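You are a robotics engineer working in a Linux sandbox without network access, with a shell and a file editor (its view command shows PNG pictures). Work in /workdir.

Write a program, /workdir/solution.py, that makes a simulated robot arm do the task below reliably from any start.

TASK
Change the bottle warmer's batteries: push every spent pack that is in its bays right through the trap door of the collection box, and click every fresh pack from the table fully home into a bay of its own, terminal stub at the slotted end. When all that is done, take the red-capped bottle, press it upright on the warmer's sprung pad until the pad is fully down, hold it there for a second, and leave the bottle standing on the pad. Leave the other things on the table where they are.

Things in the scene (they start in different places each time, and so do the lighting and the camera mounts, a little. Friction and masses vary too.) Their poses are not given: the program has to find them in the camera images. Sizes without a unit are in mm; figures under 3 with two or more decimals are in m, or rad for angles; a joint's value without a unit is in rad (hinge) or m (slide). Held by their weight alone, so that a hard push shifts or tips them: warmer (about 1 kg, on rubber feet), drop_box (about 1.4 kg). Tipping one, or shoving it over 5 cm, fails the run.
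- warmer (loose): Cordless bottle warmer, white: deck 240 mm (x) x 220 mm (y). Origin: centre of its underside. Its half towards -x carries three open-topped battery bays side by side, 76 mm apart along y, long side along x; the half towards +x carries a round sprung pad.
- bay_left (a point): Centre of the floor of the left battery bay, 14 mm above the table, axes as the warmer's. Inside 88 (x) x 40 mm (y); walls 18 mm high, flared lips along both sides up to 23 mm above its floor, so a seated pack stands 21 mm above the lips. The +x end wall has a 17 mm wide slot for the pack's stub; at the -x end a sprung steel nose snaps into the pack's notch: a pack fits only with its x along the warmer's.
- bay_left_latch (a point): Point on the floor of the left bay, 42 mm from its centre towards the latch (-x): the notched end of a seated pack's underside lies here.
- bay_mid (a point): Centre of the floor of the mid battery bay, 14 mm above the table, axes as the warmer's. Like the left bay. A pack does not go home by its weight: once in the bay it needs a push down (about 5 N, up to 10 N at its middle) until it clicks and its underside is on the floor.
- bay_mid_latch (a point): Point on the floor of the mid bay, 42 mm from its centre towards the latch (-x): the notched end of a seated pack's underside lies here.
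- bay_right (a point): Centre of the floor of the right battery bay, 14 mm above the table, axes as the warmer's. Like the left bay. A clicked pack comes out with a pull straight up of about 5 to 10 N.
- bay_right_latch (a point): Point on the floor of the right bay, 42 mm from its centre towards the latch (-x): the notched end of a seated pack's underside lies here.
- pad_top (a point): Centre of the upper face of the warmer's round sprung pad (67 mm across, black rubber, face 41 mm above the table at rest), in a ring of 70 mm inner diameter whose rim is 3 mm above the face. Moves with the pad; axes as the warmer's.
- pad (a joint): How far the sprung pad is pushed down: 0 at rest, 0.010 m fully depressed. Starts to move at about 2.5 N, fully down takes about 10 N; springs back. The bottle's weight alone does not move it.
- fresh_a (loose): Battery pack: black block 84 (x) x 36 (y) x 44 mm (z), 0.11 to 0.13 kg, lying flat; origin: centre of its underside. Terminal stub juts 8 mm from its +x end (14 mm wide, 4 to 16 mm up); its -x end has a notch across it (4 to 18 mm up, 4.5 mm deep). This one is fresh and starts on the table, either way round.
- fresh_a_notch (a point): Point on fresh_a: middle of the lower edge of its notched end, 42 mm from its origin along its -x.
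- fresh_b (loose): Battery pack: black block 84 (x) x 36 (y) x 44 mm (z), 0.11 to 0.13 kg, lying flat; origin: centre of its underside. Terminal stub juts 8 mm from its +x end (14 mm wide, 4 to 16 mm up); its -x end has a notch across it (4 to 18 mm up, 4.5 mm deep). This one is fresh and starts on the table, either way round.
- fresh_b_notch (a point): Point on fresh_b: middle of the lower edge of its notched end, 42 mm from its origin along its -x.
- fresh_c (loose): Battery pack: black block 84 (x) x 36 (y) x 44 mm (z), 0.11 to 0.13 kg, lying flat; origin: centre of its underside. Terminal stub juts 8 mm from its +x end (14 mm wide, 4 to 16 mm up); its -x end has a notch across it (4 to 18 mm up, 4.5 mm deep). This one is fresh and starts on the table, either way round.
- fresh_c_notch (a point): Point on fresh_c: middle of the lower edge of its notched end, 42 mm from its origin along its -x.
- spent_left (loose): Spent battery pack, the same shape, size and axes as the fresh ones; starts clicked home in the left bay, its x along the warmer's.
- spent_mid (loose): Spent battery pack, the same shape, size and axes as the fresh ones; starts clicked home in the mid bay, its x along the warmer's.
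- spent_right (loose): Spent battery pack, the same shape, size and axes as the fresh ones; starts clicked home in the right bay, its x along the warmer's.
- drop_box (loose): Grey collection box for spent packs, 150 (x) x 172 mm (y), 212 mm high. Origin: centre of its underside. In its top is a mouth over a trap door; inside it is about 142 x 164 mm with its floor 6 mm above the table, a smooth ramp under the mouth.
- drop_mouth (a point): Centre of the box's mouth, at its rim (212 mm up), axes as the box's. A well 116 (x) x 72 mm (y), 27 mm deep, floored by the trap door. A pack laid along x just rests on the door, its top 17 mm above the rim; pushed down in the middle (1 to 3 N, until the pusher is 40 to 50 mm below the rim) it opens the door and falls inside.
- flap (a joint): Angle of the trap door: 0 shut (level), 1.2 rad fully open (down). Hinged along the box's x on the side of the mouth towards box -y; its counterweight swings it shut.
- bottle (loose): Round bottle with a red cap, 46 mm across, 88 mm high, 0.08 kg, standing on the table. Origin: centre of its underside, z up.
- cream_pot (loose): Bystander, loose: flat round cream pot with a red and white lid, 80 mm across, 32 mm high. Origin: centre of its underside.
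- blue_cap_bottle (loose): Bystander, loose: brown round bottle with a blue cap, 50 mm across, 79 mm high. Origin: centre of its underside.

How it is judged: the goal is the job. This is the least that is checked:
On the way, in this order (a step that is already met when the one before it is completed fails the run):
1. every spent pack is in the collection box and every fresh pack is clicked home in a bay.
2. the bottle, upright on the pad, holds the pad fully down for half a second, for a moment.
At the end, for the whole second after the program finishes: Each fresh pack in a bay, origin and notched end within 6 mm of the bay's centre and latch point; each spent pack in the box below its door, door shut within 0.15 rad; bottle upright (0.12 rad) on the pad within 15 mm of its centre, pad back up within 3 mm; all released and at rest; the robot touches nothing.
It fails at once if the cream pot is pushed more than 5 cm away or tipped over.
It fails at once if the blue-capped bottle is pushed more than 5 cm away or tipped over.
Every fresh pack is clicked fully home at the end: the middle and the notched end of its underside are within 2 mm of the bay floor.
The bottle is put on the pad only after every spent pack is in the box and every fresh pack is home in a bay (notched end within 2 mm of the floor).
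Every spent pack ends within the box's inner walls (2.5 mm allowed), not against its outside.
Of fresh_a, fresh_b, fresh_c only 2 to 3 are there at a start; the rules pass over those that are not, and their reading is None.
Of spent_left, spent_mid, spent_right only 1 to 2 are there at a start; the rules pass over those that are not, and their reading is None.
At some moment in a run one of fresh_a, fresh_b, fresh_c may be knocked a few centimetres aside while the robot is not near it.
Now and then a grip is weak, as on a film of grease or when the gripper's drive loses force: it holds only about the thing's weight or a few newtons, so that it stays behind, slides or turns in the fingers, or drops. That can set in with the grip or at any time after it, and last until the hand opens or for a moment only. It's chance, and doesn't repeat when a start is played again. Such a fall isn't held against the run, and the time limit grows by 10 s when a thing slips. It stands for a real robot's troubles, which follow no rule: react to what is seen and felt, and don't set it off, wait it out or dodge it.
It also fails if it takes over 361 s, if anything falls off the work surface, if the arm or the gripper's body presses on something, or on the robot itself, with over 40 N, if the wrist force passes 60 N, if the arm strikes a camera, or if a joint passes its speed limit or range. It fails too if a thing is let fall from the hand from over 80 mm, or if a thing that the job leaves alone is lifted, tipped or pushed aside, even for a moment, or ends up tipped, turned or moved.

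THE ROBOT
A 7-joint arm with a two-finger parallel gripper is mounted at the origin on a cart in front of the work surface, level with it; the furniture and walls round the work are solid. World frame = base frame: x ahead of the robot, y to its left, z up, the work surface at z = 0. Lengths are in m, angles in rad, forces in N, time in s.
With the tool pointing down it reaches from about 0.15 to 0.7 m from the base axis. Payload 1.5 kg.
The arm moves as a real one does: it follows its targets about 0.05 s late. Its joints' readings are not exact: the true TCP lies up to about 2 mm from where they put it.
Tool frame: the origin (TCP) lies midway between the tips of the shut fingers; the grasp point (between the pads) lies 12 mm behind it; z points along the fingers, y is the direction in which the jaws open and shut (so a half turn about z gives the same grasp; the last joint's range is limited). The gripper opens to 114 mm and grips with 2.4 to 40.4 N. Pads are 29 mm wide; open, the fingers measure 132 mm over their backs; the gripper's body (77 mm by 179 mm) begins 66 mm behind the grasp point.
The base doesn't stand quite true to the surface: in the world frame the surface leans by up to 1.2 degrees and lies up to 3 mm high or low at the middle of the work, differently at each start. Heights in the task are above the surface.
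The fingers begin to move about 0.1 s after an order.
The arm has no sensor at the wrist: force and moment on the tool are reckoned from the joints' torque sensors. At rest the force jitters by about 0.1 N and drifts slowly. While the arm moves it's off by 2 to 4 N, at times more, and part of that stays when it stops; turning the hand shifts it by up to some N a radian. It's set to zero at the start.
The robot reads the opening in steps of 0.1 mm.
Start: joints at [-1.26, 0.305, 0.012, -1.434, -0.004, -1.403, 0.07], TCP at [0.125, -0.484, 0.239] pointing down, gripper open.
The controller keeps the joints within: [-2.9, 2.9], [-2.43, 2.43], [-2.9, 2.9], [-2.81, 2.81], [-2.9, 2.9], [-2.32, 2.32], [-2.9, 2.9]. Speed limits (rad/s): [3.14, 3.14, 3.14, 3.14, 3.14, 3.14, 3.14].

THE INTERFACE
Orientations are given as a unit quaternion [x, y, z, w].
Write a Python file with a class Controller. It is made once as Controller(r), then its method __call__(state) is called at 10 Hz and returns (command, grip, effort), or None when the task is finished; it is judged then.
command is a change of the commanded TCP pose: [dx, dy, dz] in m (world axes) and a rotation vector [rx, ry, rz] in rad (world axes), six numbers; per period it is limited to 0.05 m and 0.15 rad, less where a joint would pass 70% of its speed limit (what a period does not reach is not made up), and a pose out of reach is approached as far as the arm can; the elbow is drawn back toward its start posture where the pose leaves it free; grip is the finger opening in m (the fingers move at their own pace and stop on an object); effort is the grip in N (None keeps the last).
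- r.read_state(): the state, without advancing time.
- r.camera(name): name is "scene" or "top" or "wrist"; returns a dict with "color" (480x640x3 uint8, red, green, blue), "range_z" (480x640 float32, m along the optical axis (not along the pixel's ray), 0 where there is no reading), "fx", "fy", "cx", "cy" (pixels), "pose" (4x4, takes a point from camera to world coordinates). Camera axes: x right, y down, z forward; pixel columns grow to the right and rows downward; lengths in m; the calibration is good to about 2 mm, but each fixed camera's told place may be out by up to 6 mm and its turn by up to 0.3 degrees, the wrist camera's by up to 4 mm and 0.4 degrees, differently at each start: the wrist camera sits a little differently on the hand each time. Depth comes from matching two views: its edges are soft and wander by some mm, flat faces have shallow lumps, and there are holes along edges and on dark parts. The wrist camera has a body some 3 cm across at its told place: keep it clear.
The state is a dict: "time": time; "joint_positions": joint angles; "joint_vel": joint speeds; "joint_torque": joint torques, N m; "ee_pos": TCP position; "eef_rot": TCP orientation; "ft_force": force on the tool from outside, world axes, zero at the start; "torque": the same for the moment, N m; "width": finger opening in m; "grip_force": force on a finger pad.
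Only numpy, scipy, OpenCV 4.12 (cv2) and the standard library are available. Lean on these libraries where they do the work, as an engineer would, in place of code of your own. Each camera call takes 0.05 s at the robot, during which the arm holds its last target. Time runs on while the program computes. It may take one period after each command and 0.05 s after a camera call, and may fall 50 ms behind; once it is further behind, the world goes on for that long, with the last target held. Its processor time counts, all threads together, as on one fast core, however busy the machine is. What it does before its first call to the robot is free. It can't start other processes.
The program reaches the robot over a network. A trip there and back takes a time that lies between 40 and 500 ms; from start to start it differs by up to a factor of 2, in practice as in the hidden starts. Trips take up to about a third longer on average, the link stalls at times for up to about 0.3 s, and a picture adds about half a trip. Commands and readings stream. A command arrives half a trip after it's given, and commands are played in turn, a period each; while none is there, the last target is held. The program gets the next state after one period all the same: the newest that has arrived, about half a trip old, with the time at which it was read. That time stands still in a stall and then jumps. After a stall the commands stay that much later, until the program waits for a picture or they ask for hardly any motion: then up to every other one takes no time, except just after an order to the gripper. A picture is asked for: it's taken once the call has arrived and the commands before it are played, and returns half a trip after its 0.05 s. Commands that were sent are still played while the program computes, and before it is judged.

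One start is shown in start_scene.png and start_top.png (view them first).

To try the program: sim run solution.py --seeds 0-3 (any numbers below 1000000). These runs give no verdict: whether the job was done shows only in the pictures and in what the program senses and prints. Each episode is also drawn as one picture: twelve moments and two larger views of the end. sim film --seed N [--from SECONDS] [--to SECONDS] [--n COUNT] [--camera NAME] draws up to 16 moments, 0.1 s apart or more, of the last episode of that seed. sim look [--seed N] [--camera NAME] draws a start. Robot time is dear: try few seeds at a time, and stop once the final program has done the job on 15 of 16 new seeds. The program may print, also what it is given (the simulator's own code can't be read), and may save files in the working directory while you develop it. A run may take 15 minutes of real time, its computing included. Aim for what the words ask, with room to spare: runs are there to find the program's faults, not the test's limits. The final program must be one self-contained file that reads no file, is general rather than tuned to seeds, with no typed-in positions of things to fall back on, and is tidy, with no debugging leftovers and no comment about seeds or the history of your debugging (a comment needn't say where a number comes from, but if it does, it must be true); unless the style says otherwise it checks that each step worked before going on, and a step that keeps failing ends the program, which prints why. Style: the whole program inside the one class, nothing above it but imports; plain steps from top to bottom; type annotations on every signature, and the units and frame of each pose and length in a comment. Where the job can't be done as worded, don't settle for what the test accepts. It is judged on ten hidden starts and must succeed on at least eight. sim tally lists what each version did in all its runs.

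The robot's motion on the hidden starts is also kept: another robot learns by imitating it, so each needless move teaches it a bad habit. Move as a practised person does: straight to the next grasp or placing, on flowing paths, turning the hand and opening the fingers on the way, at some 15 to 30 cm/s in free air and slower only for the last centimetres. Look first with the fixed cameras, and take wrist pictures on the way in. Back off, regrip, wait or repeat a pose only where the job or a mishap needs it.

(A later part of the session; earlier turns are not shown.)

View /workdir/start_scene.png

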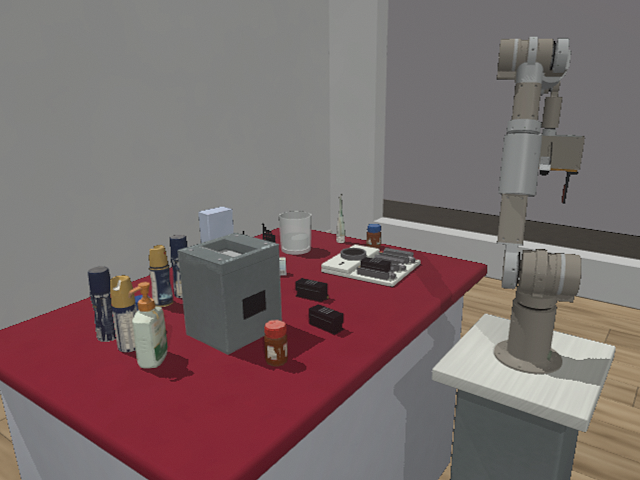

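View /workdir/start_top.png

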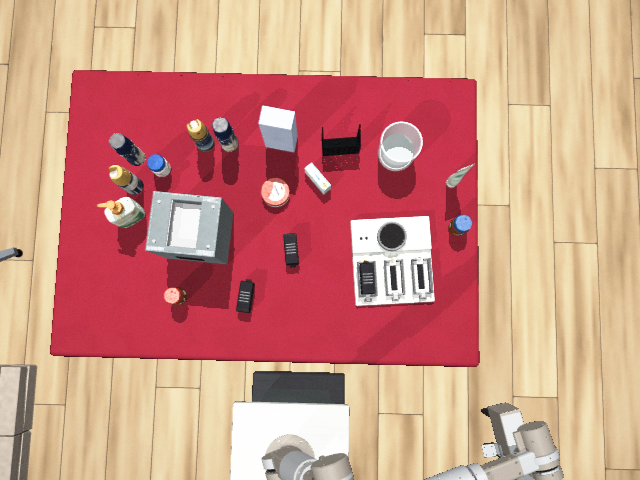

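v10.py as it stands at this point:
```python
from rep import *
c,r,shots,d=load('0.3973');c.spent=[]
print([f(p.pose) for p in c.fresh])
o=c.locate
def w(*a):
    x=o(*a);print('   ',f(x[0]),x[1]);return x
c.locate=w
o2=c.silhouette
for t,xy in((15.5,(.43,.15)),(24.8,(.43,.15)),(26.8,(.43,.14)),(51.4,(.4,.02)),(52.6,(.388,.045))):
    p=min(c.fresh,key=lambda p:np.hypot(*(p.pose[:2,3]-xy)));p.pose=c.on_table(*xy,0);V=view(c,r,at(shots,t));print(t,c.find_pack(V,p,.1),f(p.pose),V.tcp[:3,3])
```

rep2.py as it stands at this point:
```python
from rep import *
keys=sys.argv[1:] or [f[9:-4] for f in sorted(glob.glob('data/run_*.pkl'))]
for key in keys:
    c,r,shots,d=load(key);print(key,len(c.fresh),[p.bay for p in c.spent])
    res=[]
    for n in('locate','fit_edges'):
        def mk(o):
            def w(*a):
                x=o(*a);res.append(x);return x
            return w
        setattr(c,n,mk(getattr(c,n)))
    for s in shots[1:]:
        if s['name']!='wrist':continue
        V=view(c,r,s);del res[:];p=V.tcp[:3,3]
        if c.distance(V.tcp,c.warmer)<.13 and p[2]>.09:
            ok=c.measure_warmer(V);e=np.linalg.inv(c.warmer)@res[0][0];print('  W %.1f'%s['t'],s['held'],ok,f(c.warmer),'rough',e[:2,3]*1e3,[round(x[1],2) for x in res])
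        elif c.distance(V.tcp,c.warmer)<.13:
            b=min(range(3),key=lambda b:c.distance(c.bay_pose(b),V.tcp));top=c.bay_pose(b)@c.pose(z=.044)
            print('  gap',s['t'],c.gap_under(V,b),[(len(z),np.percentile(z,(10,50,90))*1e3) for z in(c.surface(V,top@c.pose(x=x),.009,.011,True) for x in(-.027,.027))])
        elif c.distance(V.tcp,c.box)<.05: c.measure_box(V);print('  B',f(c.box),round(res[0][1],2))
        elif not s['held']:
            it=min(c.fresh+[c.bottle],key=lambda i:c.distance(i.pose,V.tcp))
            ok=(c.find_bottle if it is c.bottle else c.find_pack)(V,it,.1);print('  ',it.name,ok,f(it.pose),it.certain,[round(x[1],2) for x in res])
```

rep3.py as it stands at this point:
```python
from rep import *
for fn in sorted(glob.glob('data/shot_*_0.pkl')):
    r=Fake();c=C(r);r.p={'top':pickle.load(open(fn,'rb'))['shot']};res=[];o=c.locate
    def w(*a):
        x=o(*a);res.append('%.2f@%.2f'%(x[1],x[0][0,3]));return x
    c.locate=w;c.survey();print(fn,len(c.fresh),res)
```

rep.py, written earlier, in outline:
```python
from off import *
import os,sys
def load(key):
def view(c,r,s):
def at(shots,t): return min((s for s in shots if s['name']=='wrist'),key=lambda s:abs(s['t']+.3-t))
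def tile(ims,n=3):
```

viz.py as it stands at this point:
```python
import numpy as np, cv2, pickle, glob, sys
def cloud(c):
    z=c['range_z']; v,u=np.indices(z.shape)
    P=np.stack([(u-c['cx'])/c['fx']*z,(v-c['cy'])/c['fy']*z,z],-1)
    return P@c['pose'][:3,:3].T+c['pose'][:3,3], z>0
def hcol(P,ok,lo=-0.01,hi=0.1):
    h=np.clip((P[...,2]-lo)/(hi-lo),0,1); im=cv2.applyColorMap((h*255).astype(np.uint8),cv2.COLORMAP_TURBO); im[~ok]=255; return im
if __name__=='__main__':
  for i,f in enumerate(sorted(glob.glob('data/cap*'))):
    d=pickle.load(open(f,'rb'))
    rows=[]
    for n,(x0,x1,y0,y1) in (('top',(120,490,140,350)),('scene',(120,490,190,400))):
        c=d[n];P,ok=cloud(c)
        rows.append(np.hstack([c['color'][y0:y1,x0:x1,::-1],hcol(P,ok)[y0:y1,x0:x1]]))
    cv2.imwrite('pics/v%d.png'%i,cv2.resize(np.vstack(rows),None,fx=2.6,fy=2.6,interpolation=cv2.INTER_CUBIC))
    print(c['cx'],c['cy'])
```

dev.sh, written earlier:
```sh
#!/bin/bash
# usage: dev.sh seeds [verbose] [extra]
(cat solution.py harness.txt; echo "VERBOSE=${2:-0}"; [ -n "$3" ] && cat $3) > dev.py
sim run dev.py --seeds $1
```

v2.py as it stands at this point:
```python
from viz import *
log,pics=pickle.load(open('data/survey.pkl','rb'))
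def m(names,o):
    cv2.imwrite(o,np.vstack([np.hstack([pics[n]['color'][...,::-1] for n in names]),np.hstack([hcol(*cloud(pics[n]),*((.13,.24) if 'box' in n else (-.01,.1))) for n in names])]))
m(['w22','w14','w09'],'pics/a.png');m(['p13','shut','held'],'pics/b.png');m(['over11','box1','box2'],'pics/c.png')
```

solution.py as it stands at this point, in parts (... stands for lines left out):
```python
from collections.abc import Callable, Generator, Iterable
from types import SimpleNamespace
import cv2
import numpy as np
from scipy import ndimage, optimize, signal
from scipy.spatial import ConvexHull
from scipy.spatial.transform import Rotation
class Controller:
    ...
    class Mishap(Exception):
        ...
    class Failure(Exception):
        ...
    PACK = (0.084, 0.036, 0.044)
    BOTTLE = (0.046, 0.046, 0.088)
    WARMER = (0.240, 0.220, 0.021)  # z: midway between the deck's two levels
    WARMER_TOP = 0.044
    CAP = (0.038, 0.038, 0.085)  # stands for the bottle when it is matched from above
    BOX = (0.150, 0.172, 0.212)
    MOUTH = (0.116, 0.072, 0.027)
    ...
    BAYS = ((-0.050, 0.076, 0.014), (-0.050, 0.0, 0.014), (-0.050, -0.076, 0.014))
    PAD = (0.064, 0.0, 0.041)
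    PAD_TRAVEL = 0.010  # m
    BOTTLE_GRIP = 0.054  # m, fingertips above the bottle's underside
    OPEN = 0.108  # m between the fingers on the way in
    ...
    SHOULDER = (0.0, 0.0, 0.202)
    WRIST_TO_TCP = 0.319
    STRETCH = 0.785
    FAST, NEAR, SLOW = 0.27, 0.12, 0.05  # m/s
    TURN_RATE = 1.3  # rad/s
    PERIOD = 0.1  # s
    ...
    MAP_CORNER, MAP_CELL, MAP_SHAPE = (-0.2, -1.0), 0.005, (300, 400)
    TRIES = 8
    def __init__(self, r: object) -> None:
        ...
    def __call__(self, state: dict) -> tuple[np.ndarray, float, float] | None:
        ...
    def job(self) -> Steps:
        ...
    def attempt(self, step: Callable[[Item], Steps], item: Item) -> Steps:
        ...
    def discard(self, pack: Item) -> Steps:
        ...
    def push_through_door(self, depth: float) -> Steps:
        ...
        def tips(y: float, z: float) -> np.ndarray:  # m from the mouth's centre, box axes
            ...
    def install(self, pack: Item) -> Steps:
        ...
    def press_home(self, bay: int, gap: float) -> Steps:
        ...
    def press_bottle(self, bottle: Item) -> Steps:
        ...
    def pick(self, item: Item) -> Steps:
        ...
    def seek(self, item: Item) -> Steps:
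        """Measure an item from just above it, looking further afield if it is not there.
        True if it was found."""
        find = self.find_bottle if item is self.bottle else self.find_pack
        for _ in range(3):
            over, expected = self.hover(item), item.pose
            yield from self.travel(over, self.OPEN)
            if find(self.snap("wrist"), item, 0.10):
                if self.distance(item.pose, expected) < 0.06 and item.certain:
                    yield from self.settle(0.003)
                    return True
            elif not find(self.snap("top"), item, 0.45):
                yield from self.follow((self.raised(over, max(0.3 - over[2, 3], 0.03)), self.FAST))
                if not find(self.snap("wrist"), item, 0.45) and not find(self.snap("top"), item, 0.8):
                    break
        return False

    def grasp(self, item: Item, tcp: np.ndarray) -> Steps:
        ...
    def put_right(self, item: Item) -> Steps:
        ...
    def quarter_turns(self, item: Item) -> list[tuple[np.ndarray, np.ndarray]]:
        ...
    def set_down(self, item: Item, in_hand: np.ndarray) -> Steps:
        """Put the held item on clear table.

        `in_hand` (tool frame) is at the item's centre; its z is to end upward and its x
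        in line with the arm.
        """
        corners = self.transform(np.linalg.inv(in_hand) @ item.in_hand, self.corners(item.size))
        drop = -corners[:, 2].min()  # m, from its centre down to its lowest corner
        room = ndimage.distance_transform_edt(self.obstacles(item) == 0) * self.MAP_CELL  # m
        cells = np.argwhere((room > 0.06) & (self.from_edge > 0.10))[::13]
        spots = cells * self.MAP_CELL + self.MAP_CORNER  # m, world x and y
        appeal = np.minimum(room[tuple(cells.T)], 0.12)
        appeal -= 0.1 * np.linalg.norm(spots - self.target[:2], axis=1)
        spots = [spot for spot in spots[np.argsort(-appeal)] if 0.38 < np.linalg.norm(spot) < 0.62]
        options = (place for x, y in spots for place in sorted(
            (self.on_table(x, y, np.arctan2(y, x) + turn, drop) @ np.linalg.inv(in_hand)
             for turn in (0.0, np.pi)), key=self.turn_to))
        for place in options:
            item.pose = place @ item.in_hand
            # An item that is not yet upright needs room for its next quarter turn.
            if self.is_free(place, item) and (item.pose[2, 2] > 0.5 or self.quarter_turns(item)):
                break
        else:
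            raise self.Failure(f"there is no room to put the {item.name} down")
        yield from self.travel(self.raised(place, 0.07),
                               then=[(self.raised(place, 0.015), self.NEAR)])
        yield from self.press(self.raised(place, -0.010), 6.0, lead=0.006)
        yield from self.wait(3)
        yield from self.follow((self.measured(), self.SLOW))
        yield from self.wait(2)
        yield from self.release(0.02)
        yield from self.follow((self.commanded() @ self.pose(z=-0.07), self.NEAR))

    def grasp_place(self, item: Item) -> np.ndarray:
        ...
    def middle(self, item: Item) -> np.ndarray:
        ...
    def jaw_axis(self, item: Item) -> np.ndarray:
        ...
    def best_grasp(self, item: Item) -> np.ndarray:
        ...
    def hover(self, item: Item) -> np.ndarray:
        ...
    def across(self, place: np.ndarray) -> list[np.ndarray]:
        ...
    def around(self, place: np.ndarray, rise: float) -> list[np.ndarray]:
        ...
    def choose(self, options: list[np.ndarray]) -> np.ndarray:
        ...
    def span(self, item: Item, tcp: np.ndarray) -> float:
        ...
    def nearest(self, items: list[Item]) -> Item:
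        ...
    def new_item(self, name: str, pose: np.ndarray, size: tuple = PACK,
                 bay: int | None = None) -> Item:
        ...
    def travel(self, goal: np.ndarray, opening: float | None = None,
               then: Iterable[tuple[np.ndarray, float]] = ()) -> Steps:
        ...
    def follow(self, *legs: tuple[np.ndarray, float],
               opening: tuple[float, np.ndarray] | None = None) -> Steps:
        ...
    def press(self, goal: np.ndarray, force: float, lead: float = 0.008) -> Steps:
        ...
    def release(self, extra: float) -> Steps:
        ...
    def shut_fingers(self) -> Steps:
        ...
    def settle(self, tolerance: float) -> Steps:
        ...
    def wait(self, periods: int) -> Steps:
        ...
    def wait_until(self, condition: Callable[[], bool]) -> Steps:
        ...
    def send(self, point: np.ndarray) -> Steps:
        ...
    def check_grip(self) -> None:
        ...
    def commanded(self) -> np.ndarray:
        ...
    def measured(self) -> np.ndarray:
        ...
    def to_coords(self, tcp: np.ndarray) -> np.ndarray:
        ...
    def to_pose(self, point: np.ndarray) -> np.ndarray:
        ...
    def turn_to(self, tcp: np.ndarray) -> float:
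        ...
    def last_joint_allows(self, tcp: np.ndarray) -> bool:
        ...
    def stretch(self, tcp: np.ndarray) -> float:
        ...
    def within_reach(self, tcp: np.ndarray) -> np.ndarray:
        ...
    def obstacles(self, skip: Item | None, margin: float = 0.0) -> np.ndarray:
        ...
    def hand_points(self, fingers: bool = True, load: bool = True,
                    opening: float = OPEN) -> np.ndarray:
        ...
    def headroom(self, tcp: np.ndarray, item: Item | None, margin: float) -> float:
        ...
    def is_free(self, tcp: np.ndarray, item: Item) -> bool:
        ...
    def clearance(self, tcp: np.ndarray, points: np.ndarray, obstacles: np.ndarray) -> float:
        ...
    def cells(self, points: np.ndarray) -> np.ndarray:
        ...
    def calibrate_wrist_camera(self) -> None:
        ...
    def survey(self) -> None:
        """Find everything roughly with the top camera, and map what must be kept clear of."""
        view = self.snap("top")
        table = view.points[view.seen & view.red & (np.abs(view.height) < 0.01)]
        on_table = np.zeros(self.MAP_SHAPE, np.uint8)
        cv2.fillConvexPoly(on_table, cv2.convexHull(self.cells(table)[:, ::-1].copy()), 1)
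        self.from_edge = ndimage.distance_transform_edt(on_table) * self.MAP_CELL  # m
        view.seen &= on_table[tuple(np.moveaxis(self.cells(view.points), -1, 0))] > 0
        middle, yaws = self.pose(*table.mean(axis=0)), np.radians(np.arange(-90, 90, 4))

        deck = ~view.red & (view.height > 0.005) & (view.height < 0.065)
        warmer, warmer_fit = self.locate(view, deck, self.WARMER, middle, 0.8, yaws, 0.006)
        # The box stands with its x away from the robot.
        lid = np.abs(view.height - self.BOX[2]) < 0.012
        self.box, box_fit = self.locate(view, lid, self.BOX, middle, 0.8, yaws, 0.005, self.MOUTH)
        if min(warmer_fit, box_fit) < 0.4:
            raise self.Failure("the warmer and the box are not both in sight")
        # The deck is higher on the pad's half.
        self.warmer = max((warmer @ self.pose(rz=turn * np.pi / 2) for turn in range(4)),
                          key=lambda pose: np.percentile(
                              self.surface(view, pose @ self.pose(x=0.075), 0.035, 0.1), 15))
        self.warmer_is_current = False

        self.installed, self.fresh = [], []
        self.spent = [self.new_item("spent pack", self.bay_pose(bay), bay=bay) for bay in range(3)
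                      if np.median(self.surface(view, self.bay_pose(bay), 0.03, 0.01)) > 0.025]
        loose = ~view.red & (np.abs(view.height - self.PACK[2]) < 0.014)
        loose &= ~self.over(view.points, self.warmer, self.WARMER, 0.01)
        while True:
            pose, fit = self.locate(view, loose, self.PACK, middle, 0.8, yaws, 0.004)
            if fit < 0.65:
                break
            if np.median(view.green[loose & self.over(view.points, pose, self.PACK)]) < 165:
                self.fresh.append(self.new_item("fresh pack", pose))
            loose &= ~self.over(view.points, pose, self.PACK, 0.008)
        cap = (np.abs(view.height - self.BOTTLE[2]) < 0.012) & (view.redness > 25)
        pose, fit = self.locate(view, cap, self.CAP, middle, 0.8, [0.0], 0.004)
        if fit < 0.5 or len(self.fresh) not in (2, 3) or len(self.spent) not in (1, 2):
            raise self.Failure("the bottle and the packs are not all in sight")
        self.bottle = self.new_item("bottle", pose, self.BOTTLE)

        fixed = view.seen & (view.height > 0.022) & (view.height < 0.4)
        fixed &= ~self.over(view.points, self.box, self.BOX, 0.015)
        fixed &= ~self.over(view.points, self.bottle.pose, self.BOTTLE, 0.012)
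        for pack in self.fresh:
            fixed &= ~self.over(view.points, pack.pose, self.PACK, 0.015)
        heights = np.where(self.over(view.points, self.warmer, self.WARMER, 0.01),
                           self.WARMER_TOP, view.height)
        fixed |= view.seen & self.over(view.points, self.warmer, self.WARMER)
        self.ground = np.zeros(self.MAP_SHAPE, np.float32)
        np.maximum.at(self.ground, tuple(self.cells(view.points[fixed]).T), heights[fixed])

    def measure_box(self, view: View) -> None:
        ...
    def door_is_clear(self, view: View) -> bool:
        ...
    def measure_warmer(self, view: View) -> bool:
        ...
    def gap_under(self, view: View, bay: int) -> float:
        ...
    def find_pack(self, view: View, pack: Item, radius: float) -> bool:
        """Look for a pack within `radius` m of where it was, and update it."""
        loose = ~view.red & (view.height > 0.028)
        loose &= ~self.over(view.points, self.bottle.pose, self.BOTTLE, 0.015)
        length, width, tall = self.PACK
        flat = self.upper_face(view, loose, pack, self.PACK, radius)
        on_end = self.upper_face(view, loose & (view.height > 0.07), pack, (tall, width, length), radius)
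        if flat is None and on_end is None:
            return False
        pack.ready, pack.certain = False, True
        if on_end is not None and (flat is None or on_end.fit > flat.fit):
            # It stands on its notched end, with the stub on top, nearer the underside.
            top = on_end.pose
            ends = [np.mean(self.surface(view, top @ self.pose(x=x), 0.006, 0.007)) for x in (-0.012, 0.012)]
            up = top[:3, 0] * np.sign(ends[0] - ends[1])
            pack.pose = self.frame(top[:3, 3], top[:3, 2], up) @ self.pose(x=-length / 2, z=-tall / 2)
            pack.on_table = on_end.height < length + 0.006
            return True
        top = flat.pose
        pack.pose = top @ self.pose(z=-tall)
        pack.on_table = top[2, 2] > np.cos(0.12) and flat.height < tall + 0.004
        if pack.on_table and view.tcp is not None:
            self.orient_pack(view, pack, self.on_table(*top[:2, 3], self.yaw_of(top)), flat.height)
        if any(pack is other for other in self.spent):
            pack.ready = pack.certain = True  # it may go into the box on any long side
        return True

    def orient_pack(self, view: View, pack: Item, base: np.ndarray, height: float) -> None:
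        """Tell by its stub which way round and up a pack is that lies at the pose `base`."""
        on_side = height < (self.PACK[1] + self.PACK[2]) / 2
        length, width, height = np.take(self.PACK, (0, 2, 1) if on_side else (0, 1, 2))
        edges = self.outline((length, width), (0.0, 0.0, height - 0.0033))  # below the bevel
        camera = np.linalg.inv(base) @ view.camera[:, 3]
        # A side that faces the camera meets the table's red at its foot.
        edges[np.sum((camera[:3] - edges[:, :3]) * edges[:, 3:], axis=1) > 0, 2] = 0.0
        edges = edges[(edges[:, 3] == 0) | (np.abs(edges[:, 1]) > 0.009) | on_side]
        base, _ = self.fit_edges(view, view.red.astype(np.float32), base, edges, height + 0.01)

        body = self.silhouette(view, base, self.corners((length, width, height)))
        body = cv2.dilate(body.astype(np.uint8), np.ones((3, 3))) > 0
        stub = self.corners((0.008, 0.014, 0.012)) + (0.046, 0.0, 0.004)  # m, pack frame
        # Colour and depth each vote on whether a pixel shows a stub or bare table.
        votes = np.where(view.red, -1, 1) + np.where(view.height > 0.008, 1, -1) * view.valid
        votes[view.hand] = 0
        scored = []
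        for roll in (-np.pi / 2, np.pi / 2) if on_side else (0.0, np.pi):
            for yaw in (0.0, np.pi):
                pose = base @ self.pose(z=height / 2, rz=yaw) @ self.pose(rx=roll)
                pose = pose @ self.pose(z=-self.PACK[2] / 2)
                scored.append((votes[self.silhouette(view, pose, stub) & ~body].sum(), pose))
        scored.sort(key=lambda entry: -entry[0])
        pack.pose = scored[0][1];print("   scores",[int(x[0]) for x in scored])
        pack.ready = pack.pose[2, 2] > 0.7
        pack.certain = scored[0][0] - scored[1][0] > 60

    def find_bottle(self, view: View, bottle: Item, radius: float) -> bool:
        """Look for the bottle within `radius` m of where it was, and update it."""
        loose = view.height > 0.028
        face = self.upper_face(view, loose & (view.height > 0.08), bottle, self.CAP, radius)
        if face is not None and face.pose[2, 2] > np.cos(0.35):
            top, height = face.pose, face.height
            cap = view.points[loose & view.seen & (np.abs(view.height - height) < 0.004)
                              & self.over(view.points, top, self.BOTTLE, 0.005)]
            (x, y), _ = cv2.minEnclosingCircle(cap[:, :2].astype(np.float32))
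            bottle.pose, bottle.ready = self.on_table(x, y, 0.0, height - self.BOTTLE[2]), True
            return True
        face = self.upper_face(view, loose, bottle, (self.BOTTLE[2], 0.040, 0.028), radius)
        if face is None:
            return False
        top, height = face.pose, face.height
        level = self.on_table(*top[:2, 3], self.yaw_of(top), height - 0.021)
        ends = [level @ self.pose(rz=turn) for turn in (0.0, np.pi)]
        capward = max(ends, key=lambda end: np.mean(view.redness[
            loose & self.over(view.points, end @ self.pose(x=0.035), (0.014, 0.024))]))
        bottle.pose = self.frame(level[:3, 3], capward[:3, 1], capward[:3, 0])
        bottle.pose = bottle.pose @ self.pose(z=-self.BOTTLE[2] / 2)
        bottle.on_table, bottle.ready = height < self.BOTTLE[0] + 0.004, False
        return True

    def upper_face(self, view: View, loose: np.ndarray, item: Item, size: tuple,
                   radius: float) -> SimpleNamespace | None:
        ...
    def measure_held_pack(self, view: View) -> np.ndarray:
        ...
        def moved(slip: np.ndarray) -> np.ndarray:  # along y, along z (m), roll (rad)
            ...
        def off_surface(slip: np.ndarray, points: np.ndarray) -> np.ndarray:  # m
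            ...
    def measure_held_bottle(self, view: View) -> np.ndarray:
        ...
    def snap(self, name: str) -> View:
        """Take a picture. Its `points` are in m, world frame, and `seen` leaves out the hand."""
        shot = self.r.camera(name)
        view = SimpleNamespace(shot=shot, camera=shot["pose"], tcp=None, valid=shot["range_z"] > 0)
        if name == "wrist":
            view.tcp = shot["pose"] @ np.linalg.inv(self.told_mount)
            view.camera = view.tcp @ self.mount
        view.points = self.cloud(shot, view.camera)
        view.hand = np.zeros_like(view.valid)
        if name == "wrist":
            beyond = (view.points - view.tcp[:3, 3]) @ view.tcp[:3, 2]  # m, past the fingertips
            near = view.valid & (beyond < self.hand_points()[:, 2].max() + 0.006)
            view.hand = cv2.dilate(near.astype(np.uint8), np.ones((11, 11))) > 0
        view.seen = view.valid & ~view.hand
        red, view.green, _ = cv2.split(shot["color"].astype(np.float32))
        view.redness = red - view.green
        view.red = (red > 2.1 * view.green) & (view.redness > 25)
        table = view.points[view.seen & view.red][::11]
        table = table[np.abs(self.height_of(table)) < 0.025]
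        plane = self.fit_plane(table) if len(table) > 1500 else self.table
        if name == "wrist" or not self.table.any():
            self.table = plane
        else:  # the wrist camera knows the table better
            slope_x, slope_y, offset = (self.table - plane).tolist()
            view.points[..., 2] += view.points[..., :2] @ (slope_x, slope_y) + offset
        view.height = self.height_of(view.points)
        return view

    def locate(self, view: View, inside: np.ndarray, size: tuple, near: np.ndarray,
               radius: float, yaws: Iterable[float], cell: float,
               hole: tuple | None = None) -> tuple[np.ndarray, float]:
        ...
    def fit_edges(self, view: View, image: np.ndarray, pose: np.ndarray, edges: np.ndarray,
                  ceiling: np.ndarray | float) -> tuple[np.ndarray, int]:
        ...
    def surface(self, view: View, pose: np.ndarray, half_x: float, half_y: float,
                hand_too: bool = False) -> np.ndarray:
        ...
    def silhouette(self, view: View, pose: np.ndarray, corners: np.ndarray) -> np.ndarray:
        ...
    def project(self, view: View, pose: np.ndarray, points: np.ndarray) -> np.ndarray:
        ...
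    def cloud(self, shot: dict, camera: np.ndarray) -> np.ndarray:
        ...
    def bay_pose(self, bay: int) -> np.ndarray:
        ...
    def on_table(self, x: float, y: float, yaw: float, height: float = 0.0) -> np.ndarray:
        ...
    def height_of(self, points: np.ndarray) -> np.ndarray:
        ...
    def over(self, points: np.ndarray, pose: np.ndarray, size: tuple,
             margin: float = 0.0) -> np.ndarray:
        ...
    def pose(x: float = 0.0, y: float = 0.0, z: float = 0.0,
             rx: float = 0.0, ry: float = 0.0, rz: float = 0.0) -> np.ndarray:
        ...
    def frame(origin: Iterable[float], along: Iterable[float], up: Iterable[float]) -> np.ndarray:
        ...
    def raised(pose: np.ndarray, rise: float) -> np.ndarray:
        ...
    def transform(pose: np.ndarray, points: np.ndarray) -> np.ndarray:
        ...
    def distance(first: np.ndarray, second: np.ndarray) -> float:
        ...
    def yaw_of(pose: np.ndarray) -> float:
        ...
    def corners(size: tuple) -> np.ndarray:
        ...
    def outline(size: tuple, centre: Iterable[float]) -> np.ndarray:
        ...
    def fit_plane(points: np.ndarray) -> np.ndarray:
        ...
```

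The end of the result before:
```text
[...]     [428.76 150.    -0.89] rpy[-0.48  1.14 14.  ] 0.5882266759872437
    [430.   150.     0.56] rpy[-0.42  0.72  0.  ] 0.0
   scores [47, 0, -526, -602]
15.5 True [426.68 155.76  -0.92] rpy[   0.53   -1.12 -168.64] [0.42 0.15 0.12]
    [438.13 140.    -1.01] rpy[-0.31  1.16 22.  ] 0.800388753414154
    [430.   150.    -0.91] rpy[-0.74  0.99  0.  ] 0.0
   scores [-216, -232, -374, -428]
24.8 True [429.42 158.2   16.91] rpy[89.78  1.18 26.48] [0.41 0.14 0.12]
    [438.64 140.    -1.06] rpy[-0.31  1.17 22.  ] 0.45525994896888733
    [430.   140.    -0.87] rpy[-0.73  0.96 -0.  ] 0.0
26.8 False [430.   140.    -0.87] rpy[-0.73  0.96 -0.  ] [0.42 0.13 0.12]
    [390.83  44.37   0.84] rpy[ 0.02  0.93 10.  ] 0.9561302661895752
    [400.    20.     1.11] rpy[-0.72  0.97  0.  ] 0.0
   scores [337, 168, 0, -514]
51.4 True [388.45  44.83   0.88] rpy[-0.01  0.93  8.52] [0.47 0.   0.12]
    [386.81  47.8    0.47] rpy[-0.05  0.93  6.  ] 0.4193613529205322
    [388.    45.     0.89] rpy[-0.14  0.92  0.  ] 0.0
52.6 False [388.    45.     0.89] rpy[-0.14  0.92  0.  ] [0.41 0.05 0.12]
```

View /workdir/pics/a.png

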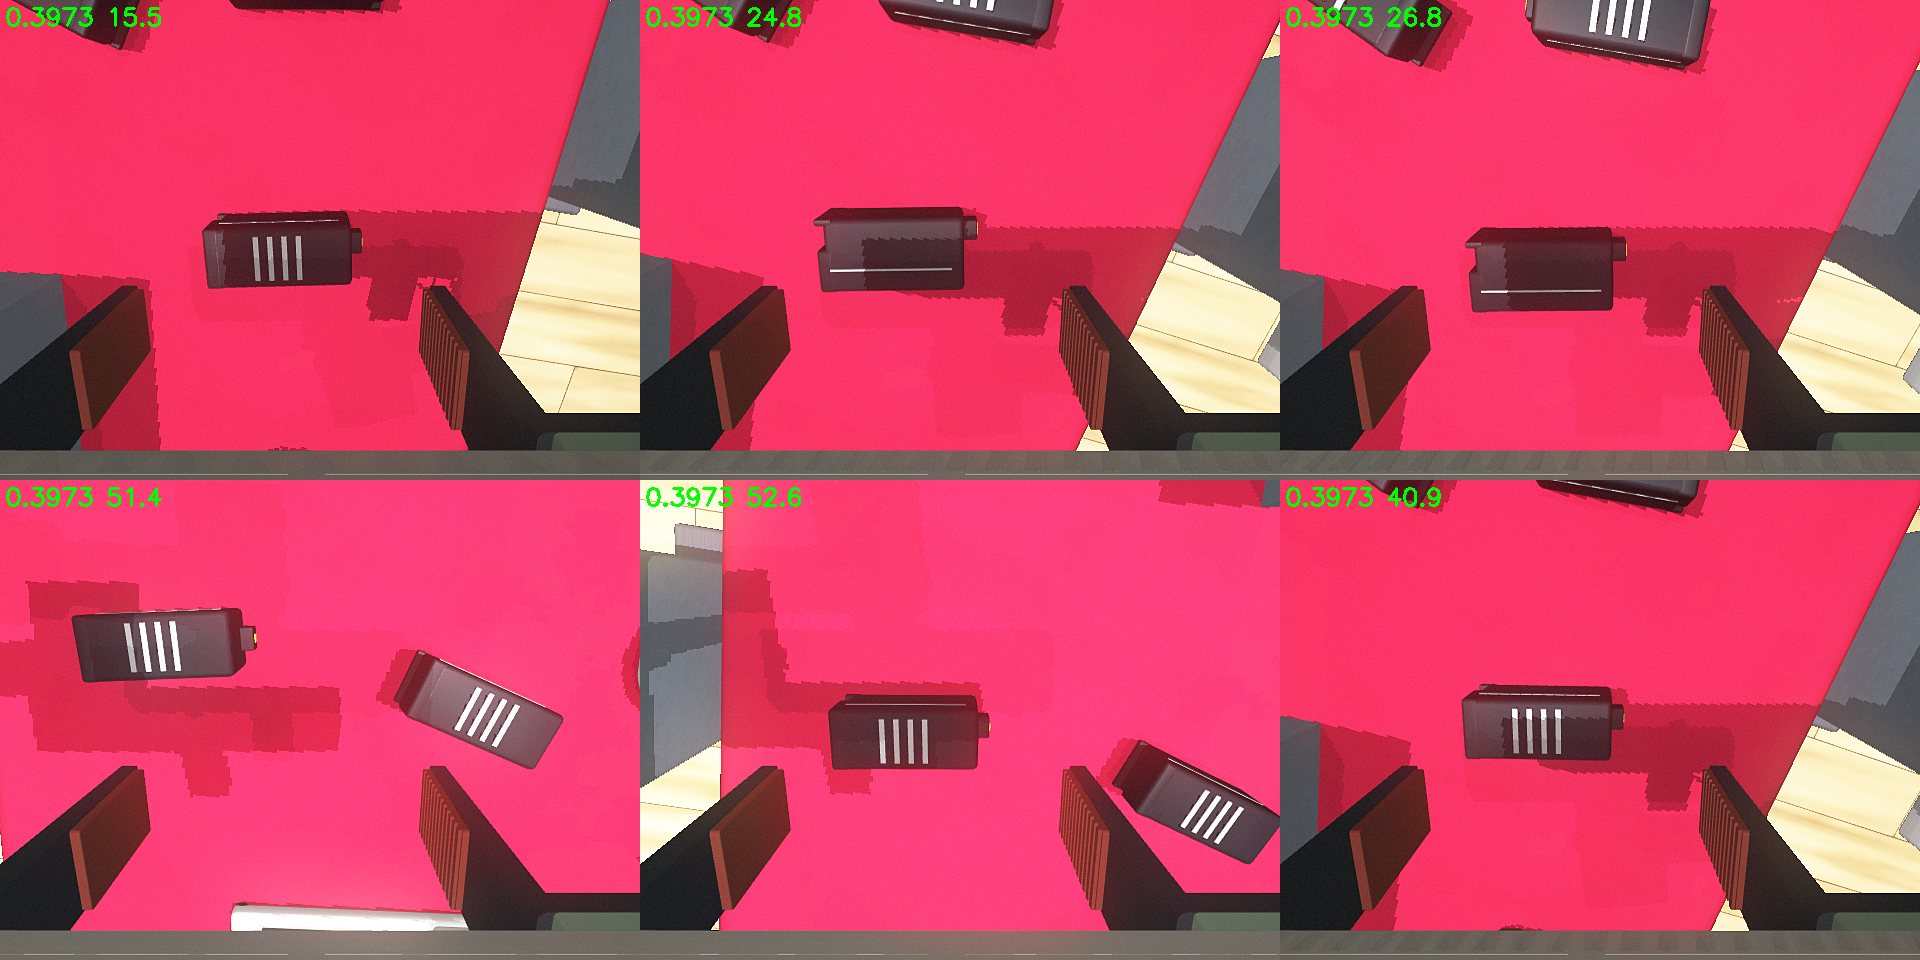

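```bash
cd /workdir; cat > e1.py <<'E'
exec(open('ed.py').read())
rep('''        view.red = (red > 2.1 * view.green) & (view.redness > 25)
''','''        # Glare tints dark things red, but far less than the table, even in shadow.
        view.red = (red > 2.1 * view.green) & (view.redness > 25)
        if view.red.any():
            view.red &= view.redness > 0.33 * np.median(view.redness[view.red][::11])
''')
rep('''        loose = ~view.red & (view.height > 0.028)
''','''        loose = view.height > 0.028
''')
rep('''        base, _ = self.fit_edges(view, view.red.astype(np.float32), base, edges, height + 0.01)
''','''        image = np.log(np.maximum(view.redness, 0.0) + 20.0)
        base, _ = self.fit_edges(view, image, base, edges, height + 0.01)
''')
rep(between("        # Colour and depth each vote","        scored = []"),"")
rep('''                scored.append((votes[self.silhouette(view, pose, stub) & ~body].sum(), pose))
''','''                # Colour and depth each vote on whether a pixel shows this stub or bare table.
                pixels = self.silhouette(view, pose, stub) & ~body & ~view.hand
                heights = view.height[pixels & view.valid]
                stub_top = self.height_of(self.transform(pose, stub)).max()  # m
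                score = np.sum(~view.red[pixels]) - np.sum(view.red[pixels])
                score += 2 * (np.sum(np.abs(heights - stub_top) < 0.005) - np.sum(heights < 0.006))
                scored.append((score, pose))
''')
rep("scored[1][0] > 60","scored[1][0] > 100")
rep('''                if self.distance(item.pose, expected) < 0.06 and item.certain:
''','''                if item.certain and (item.on_table or self.distance(item.pose, expected) < 0.06):
''')
rep('''            top = on_end.pose
''','''            pack.on_table = on_end.height < length + 0.011
            top = self.on_table(*on_end.pose[:2, 3], self.yaw_of(on_end.pose),
                                length if pack.on_table else on_end.height)
''')
rep("            pack.on_table = on_end.height < length + 0.006\n","")
rep("self.raised(place, -0.010), 6.0,","self.raised(place, -0.010), 8.0,")
save()
h=open('harness.txt').read()
h=h.replace("p.certain,s.fits[-1])","p.certain,s.fits[-2:])");open('harness.txt','w').write(h)
E
python3 e1.py; sed -i 's/^        pack.pose = scored\[0\]\[1\]/        pack.pose = scored[0][1];print("   scores",[int(x[0]) for x in scored])/' solution.py; python3 v10.py | grep -v ' 0.0$'; python3 rep2.py 0.3695 0.3780 0.3869 0.3878 0.4089 0.4222 0.4279| grep -A1 -e scores -e False| grep -v '^--' |grep -v ' W '| paste - - | cut -c1-160;  sed -i 's/;print("   scores.*//' solution.py; python3 rep3.py
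```

```text
['[439.07 154.49   0.57] rpy[-0.28  0.8  10.  ]', '[451.07  -1.51   1.55] rpy[-0.34  0.78  6.  ]', '[587.07  26.49  -0.41] rpy[ -0.63   0.57 -18.  ]']
    [429.43 150.    -0.91] rpy[-0.49  1.15 14.  ] 0.9367155432701111
   scores [510, 0, -504, -876]
15.5 True [427.97 150.27  -0.89] rpy[   0.54   -1.13 -168.42] [0.42 0.15 0.12]
    [437.02 140.    -0.99] rpy[-0.41  1.13 18.  ] 0.8040813207626343
   scores [680, -414, -417, -988]
24.8 True [443.54 122.18  17.14] rpy[  90.39   -1.14 -161.03] [0.41 0.14 0.12]
    [436.4  140.    -1.03] rpy[-0.31  1.16 22.  ] 0.8063437342643738
   scores [534, -415, -450, -879]
26.8 True [443.56 122.12  17.08] rpy[  90.37   -1.15 -160.87] [0.42 0.13 0.12]
    [391.54  44.37   0.83] rpy[ 0.02  0.92 10.  ] 0.9570580124855042
   scores [531, 53, 0, -775]
51.4 True [388.5   44.65   0.88] rpy[0.   0.92 8.57] [0.47 0.   0.12]
    [390.03  46.56   0.42] rpy[ 0.    0.93 10.  ] 0.9393470287322998
   scores [59, 0, -765, -921]
52.6 True [388.91  44.24   0.45] rpy[-0.02  0.93  8.74] [0.41 0.05 0.12]
  B [608.16 271.08   0.13] rpy[ 0.43 -1.08 -6.  ] 0.59	   scores [0, -787, -836, -1096]
   fresh pack True [437.41 145.49  -4.17] rpy[ 0.48 -1.07 -8.17] True [0.91, 0.0, 35]	   scores [0, -829, -879, -1043]
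   fresh pack True [573.38  23.05  -1.94] rpy[   0.07    0.84 -161.63] True [0.94, 0.0, 40]	   scores [0, -705, -907, -1032]
   fresh pack True [453.57 -10.45  -4.75] rpy[ 0.43 -1.1   1.03] True [0.93, 0.0, 35]	0.3780 2 [2]
  B [610.17 264.61   4.65] rpy[ 0.83  0.39 -8.  ] 0.59	   scores [0, -866, -943, -1155]
   fresh pack True [436.65 154.81   2.83] rpy[  -0.97    0.08 -166.56] True [0.97, 0.0, 25]	   scores [0, -751, -935, -1108]
   fresh pack True [576.19  21.03   0.41] rpy[  0.84   0.57 -17.55] True [0.95, 0.0, 33]	   scores [0, -723, -873, -1062]
   fresh pack True [573.29  15.61   0.27] rpy[  0.84   0.57 -17.71] True [0.92, 0.0, 26]	0.3869 3 [1]
  B [618.12 290.76   7.34] rpy[ 1.   -0.35  6.  ] 0.58	   scores [0, -815, -895, -1161]
   fresh pack True [432.84 142.1    3.02] rpy[ 0.92 -0.54 19.75] True [0.91, 0.0, 35]	   scores [-49, -495, -960, -1072]
   fresh pack True [540.53  -0.2    1.95] rpy[  -1.11    0.29 -178.2 ] True [0.96, 0.0, 39]	0.3878 3 [1]
  B [644.63 269.74  -1.85] rpy[-0.15  0.8  -3.  ] 0.55	   scores [0, -761, -814, -1030]
   fresh pack True [431.39 135.12  -0.53] rpy[-0.06  0.82  5.72] True [0.95, 0.0, 33]	   scores [0, -824, -871, -1080]
   fresh pack True [440.06  -1.72  -0.34] rpy[-0.14  0.78 -9.71] True [0.94, 0.0, 36]	   scores [671, 0, -257, -778]
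   fresh pack True [573.4   23.12  -1.28] rpy[  0.08  -0.81 176.64] True [0.91, 0.0, 38]	0.4089 3 [0, 1]
  B [650.1  280.96   2.31] rpy[ 0.16  0.9  -3.  ] 0.59	   scores [0, -829, -882, -1087]
   fresh pack True [428.11 155.46   5.03] rpy[ 0.48  0.82 14.23] True [0.95, 0.0, 25]	   scores [561, 0, -451, -919]
   fresh pack True [569.4   15.61   2.6 ] rpy[  -0.5    -0.86 -168.31] True [0.94, 0.0, 26]	   scores [710, 0, -294, -843]
   fresh pack True [451.42 -11.4    4.29] rpy[ 0.08  1.14 -2.35] True [0.96, 0.0, 27]	0.4222 3 [2]
  B [635.17 270.19   0.31] rpy[-0.26  0.76 -5.  ] 0.58	   scores [0, -793, -882, -1040]
   fresh pack True [437.25 150.47   2.54] rpy[-0.17  0.77 -0.73] True [0.95, 0.0, 40]	   scores [652, 0, -289, -843]
   fresh pack True [456.77  -0.06   2.83] rpy[  0.19  -0.77 174.84] True [0.96, 0.0, 36]	   scores [591, 0, -368, -901]
   fresh pack True [455.28   0.12   2.88] rpy[  0.16  -0.79 175.37] True [0.94, 0.0, 36]	   scores [693, 0, -290, -841]
   fresh pack True [586.48  28.66   1.49] rpy[-0.24  0.96  4.58] True [0.95, 0.0, 36]	0.4279 2 [0]
   scores [566, 0, -248, -999]	   fresh pack True [478.11 -50.28   1.05] rpy[0.19 1.07 8.77] True [0.86, 0.0, 34]
   scores [0, -891, -903, -1137]	   fresh pack True [477.98 -49.43   0.96] rpy[0.19 1.06 8.56] True [0.8, 0.0, 26]
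   scores [0, -823, -889, -1042]	   fresh pack True [434.87 150.23   1.43] rpy[-0.23  1.03 -9.6 ] True [0.95, 0.0, 35]
   scores [251, -255, -835, -888]	   fresh pack True [449.2  -13.48   1.62] rpy[ 0.05  1.08 -1.03] True [0.85, 0.0, 31]
   scores [88, -435, -906, -922]	   fresh pack True [414.03 111.77  19.87] rpy[90.79  0.82 43.84] True [0.8, 0.0, 40]
   scores [80, -438, -895, -930]	   fresh pack True [389.64 148.66  20.19] rpy[90.35  1.04 19.13] True [0.81, 0.0, 44]
   scores [0, -861, -969, -1151]	   fresh pack True [399.15 129.49   2.  ] rpy[ 0.36  1.04 19.17] True [0.95, 0.0, 38]
   scores [0, -859, -862, -1089]	   fresh pack True [449.3  -14.19   1.34] rpy[ 0.01  1.08 -0.8 ] True [0.95, 0.0, 40]
   fresh pack False [399.15 129.49   2.  ] rpy[ 0.36  1.04 19.17] True [0.16, 0.0]	   fresh pack False [399.15 129.49   2.  ] rpy[ 0.36  1.04 19.17] True [0.19,
   bottle True [455.35 260.99  24.08] rpy[  90.     -1.05 -176.  ] True [0.0, 0.89]	
data/shot_0.3695_0.pkl 3 ['0.97@0.53', '0.86@0.61', '0.93@0.44', '0.91@0.57', '0.87@0.45', '0.85@0.76', '0.53@0.85', '0.90@0.41']
data/shot_0.3780_0.pkl 2 ['0.96@0.57', '0.85@0.61', '0.92@0.58', '0.91@0.44', '0.83@0.77', '0.56@0.88', '0.83@0.43']
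data/shot_0.3869_0.pkl 3 ['0.97@0.57', '0.90@0.62', '0.95@0.44', '0.89@0.59', '0.88@0.46', '0.81@0.77', '0.58@0.75', '0.82@0.40']
data/shot_0.3878_0.pkl 3 ['0.97@0.55', '0.86@0.64', '0.92@0.43', '0.89@0.57', '0.86@0.44', '0.86@0.76', '0.50@0.85', '0.83@0.42']
data/shot_0.3973_0.pkl 3 ['0.97@0.58', '0.86@0.65', '0.94@0.44', '0.86@0.45', '0.83@0.59', '0.81@0.78', '0.58@0.87', '0.86@0.42']
data/shot_0.4016_0.pkl 2 ['0.96@0.57', '0.86@0.65', '0.91@0.45', '0.87@0.46', '0.81@0.76', '0.55@0.86', '0.88@0.43']
data/shot_0.4089_0.pkl 3 ['0.95@0.56', '0.85@0.65', '0.93@0.43', '0.89@0.57', '0.86@0.46', '0.82@0.78', '0.50@0.72', '0.83@0.44']
data/shot_0.4222_0.pkl 3 ['0.97@0.57', '0.89@0.63', '0.94@0.44', '0.93@0.58', '0.87@0.45', '0.84@0.74', '0.58@0.86', '0.84@0.42']
data/shot_0.4279_0.pkl 2 ['0.97@0.55', '0.83@0.62', '0.92@0.43', '0.90@0.45', '0.86@0.76', '0.59@0.85', '0.89@0.42']
```

```bash
cd /workdir; cat > v11.py <<'E'
from rep import *
import viz
ims=[]
for key,t,(u,v) in(('0.3973',52.6,(340,245)),('0.3973',40.9,(335,237)),('0.3973',15.5,(355,240))):
    c,r,shots,d=load(key);V=view(c,r,at(shots,t));s=np.s_[v-30:v+30,u-30:u+30]
    h=cv2.applyColorMap((np.clip(V.height[s]/.05,0,1)*255).astype('u1'),cv2.COLORMAP_TURBO);h[~V.valid[s]]=255
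    ims.append(np.hstack([V.shot['color'][s][...,::-1],h,np.repeat(V.red[s][...,None]*255,3,2).astype('u1')]))
    print(V.shot['color'][v,u-6:u+14:2].T)
cv2.imwrite('pics/a.png',cv2.resize(np.vstack(ims),None,fx=5,fy=5,interpolation=0))
E
python3 v11.py
```

View /workdir/pics/a.png

```text
[[112 116 121 129 128 132 132 112 255 255]
 [ 37  31  40  53  50  52  56  23 175  59]
 [ 47  42  48  67  58  63  62  46 143 124]]
[[ 79  69  83  84  90  86  84 145 196 197]
 [ 40  19  41  42  45  39  39 113  29  39]
 [ 46  25  48  51  56  51  52  42  65  70]]
[[ 73  70  82  81  80  75  92 194 191 191]
 [ 32  19  43  44  40  35  64  36  38  35]
 [ 42  31  52  53  51  46  42  67  67  61]]
```

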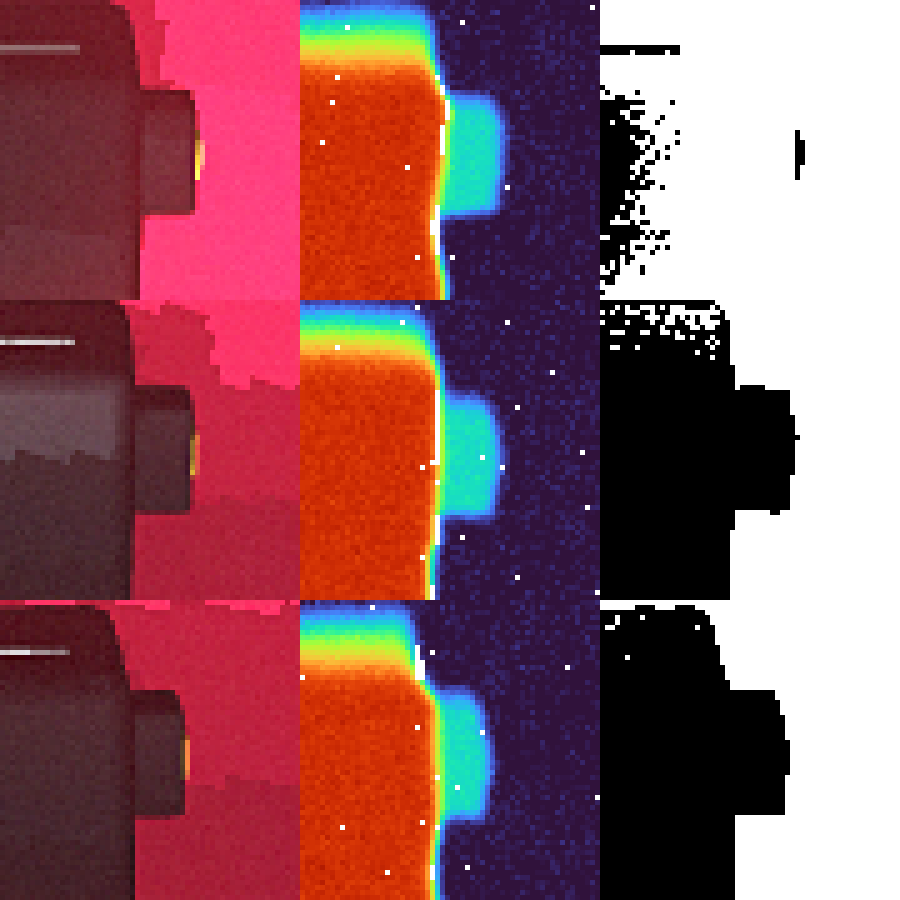

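```bash
cd /workdir; cat > e1.py <<'E'
exec(open('ed.py').read())
rep(between("                # Colour and depth each vote","                scored.append("),'''                # Pixels at this stub's height speak for it, bare table speaks against it.
                heights = view.height[self.silhouette(view, pose, stub) & ~body & view.seen]
                stub_top = self.height_of(self.transform(pose, stub)).max()  # m
                score = np.sum(np.abs(heights - stub_top) < 0.005) - np.sum(heights < 0.006)
''')
rep("scored[1][0] > 100","scored[1][0] > 50")
rep("loose = ~view.red & (np.abs(view.height - self.PACK[2]) < 0.014)","loose = np.abs(view.height - self.PACK[2]) < 0.014")
save()
E
python3 e1.py; sed -i 's/^        pack.pose = scored\[0\]\[1\]/        pack.pose = scored[0][1];print("   scores",[int(x[0]) for x in scored])/' solution.py; python3 v10.py | grep scores; python3 rep2.py 0.3695 0.3780 0.3869 0.3878 0.4089 0.4222 0.4279| grep scores | tr -d '\n';  sed -i 's/;print("   scores.*//' solution.py; echo; python3 rep3.py;  ./dev.sh 9 1 inj2.txt | grep -v -e settle -e edges | cut -c1-150 | head -90
```

```text
   scores [158, 0, -212, -291]
   scores [230, -138, -139, -328]
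   scores [179, -138, -150, -291]
   scores [212, 0, -12, -257]
   scores [166, 0, -203, -307]
   scores [0, -262, -278, -363]   scores [0, -279, -293, -352]   scores [0, -231, -302, -341]   scores [0, -288, -313, -385]   scores [0, -249, -311, -368]   scores [0, -241, -291, -353]   scores [0, -270, -298, -386]   scores [-21, -165, -326, -357]   scores [0, -251, -271, -342]   scores [0, -275, -289, -359]   scores [214, 0, -137, -258]   scores [0, -276, -291, -359]   scores [179, 0, -195, -308]   scores [228, 0, -162, -281]   scores [0, -263, -291, -344]   scores [199, 0, -160, -281]   scores [186, 0, -170, -300]   scores [221, 0, -155, -280]   scores [181, 0, -152, -333]   scores [0, -297, -301, -379]   scores [0, -274, -296, -347]   scores [68, -85, -292, -296]   scores [31, -145, -298, -305]   scores [15, -146, -292, -310]   scores [0, -287, -322, -383]   scores [0, -285, -286, -362]
data/shot_0.3695_0.pkl 3 ['0.97@0.53', '0.86@0.61', '0.93@0.44', '0.91@0.57', '0.89@0.45', '0.86@0.76', '0.52@0.86', '0.90@0.41']
data/shot_0.3780_0.pkl 2 ['0.96@0.57', '0.85@0.61', '0.90@0.58', '0.87@0.44', '0.81@0.77', '0.57@0.88', '0.83@0.43']
data/shot_0.3869_0.pkl 3 ['0.97@0.57', '0.90@0.62', '0.95@0.44', '0.92@0.59', '0.89@0.46', '0.79@0.78', '0.60@0.74', '0.82@0.40']
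data/shot_0.3878_0.pkl 3 ['0.97@0.55', '0.86@0.64', '0.93@0.43', '0.90@0.57', '0.89@0.44', '0.86@0.76', '0.52@0.85', '0.83@0.42']
data/shot_0.3973_0.pkl 3 ['0.97@0.58', '0.86@0.65', '0.94@0.44', '0.89@0.45', '0.86@0.58', '0.80@0.78', '0.59@0.87', '0.86@0.42']
data/shot_0.4016_0.pkl 2 ['0.96@0.57', '0.86@0.65', '0.89@0.45', '0.85@0.46', '0.81@0.76', '0.54@0.86', '0.88@0.43']
data/shot_0.4089_0.pkl 3 ['0.95@0.56', '0.85@0.65', '0.91@0.43', '0.89@0.46', '0.90@0.57', '0.81@0.78', '0.50@0.73', '0.83@0.44']
data/shot_0.4222_0.pkl 3 ['0.97@0.57', '0.89@0.63', '0.92@0.58', '0.90@0.44', '0.89@0.45', '0.83@0.75', '0.58@0.85', '0.84@0.42']
data/shot_0.4279_0.pkl 2 ['0.97@0.55', '0.83@0.62', '0.92@0.43', '0.92@0.45', '0.85@0.76', '0.59@0.85', '0.89@0.42']
seed 9: ran (85.56 s, 1.92 s of it while the program computed)
  peaks (forces smoothed over 0.04 s; joint_speed as a share of its limit): {'wrist_N': 23.88, 'joint_speed': 0.52}
  printed:
    0.0 mount [-0.9  1.3 -0. ] spent [1] fresh 3 W [ 582.2 -251.9    1.7] [-0.3  0.8  6. ] B [647.1 297.2  -3.2] [-0.3  0.8 10. ]
    3.9 grasp spent pack [ 524.8 -261.4   36.9] [178.9  -0.5 -83.6]
    9.4 box [639.6 297.2  -4.7] [-0.6  1.1  7. ] 0.56
    9.4 inhand [-0.1  0.  21.2] [180.   0. -90.] exp [ 0.3 -0.  21.7] [180.   0. -90.]
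    9.9 INJECT drop over box
    10.5 s, spent pack: it has slipped from the fingers.
    11.6 pack False 0.1 [643.6 301.  207.2] [-0.6  1.1  7. ] True True True [0.22, 0.29]
    11.6 pack False 0.45 [643.6 301.  207.2] [-0.6  1.1  7. ] True True True [0.31, 0.42]
    12.9 pack False 0.45 [643.6 301.  207.2] [-0.6  1.1  7. ] True True True [0.29, 0.37]
    12.9 pack False 0.8 [643.6 301.  207.2] [-0.6  1.1  7. ] True True True [0.3, 0.44]
    12.9 door True 5876 [-1.5 -1.  -0.3  0.5  0.9]
    The pack was lost over the mouth and is nowhere outside the box.
    15.6 pack True 0.1 [427.9 150.2  -0.9] [   0.5   -1.1 -168.5] True True True [0.94, 0.0]
    15.8 grasp fresh pack [428.3 150.5  21.1] [178.9  -0.5 -78.5]
    20.8 inhand [-1.1  0.  21.7] [179.9   0.   90. ] exp [-0.7  0.  21.9] [-180.    0.   90.]
    21.8 INJECT weak
    23.2 press short 3.2 Fz [-1, -2, -2, -2, -2, -2, -1, 0, -1, -2, -2] Fxy [3.8 1.4] lat [-0.  -0.1]
    24.1 gap 0.40
    26.2 pack True 0.1 [438.8  -2.8   0.2] [0.  0.9 9.7] True True True [0.97, 0.0]
    26.4 grasp fresh pack [439.2  -2.8  22.2] [-179.1   -0.    99.7]
    30.2 inhand [-0.5  0.  21.4] [-179.9    0.    90. ] exp [-0.1  0.  21.5] [180.   0.  90.]
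    30.7 INJECT drop over bay
    31.3 s, fresh pack: it has slipped from the fingers.
    32.7 pack True 0.1 [ 516.7 -249.3   15.5] [-0.2  0.8  2. ] False False True [0.91, 0.0]
    33.0 grasp fresh pack [ 517.1 -249.3   37.5] [-179.1    0.    92. ]
    38.6 press short 8.3 Fz [-4, -3, -4, -2, -2, -1, -3, -2, -3] Fxy [3.6 1.9] lat [ 0.3 -0.2]
    41.4 pack True 0.1 [385.8 -54.5   1.2] [-0.2  0.8 -6.2] True True True [0.96, 0.0]
    41.7 grasp fresh pack [386.2 -54.5  23.2] [-179.2    0.2   83.8]
    45.4 inhand [-0.4  0.  21.9] [180.   0.  90.] exp [-0.1 -0.  22. ] [180.   0.  90.]
    47.8 press short 3.6 Fz [-3, -4, -1, -2, -1, -2, -1, 0, -2, -1, -3] Fxy [3.6 1.8] lat [0.5 0.9]
    48.7 gap 0.38
    51.2 pack True 0.1 [574.7  25.5  -1.8] [ -0.4   0.7 -17.5] True True True [0.94, 0.0]
    51.4 grasp fresh pack [575.   25.6  20.2] [-179.3    0.4   72.5]
    56.0 inhand [ 0.5  0.  21.9] [-179.8    0.    90. ] exp [ 0.1 -0.  22.1] [-179.9    0.    90. ]
    58.4 press short 3.6 Fz [-2, -1, -1, -3, -1, -2, -1, 0, -1, -3, -2] Fxy [4.8 2.5] lat [-0. -0.]
    59.3 gap 0.43
    63.1 bottle True 0.1 [404.7 339.1  -1.3] [-0.3  0.8  0. ] True True 0.88
    63.3 grasp bottle [405.4 339.4  52.7] [-179.2    0.3   90. ]
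    68.6 inhand [-0.1  0.  53.4] [179.3   0.   90. ] exp [ 0.9  0.  53.3] [-179.9    0.    90. ]
    69.3 INJECT weak
    70.6 press short 3.0 Fz [-1, -2, -1, 0, 3, 3, 3, 2] Fxy [4.6 2.5] lat [0.4 0.2]
    73.9 s, bottle: it did not hold the pad fully down.
    74.7 bottle True 0.1 [ 627.9 -239.8   41.2] [-0.1  0.9  0. ] True True 0.65
    74.8 grasp bottle [ 628.7 -239.8   95.2] [-179.1    0.1   90. ]
    78.2 inhand [ 0.   0.  53.9] [179.3   0.   90. ] exp [ 0.8  0.  54.1] [-179.9    0.    90. ]
    80.2 press short 9.5 Fz [-1, -1, -2, 2, 4, 4, 7, 12] Fxy [5.1 3.9] lat [ 0.3 -0.9]
    83.9 bottle True 0.05 [ 627.7 -240.7   41.2] [-0.1  0.9 -0. ] True True 0.65
    Done.
    key 0.3973
seed 9 drawn, picture: /workdir/pics/film_24_9.png
1 run
```

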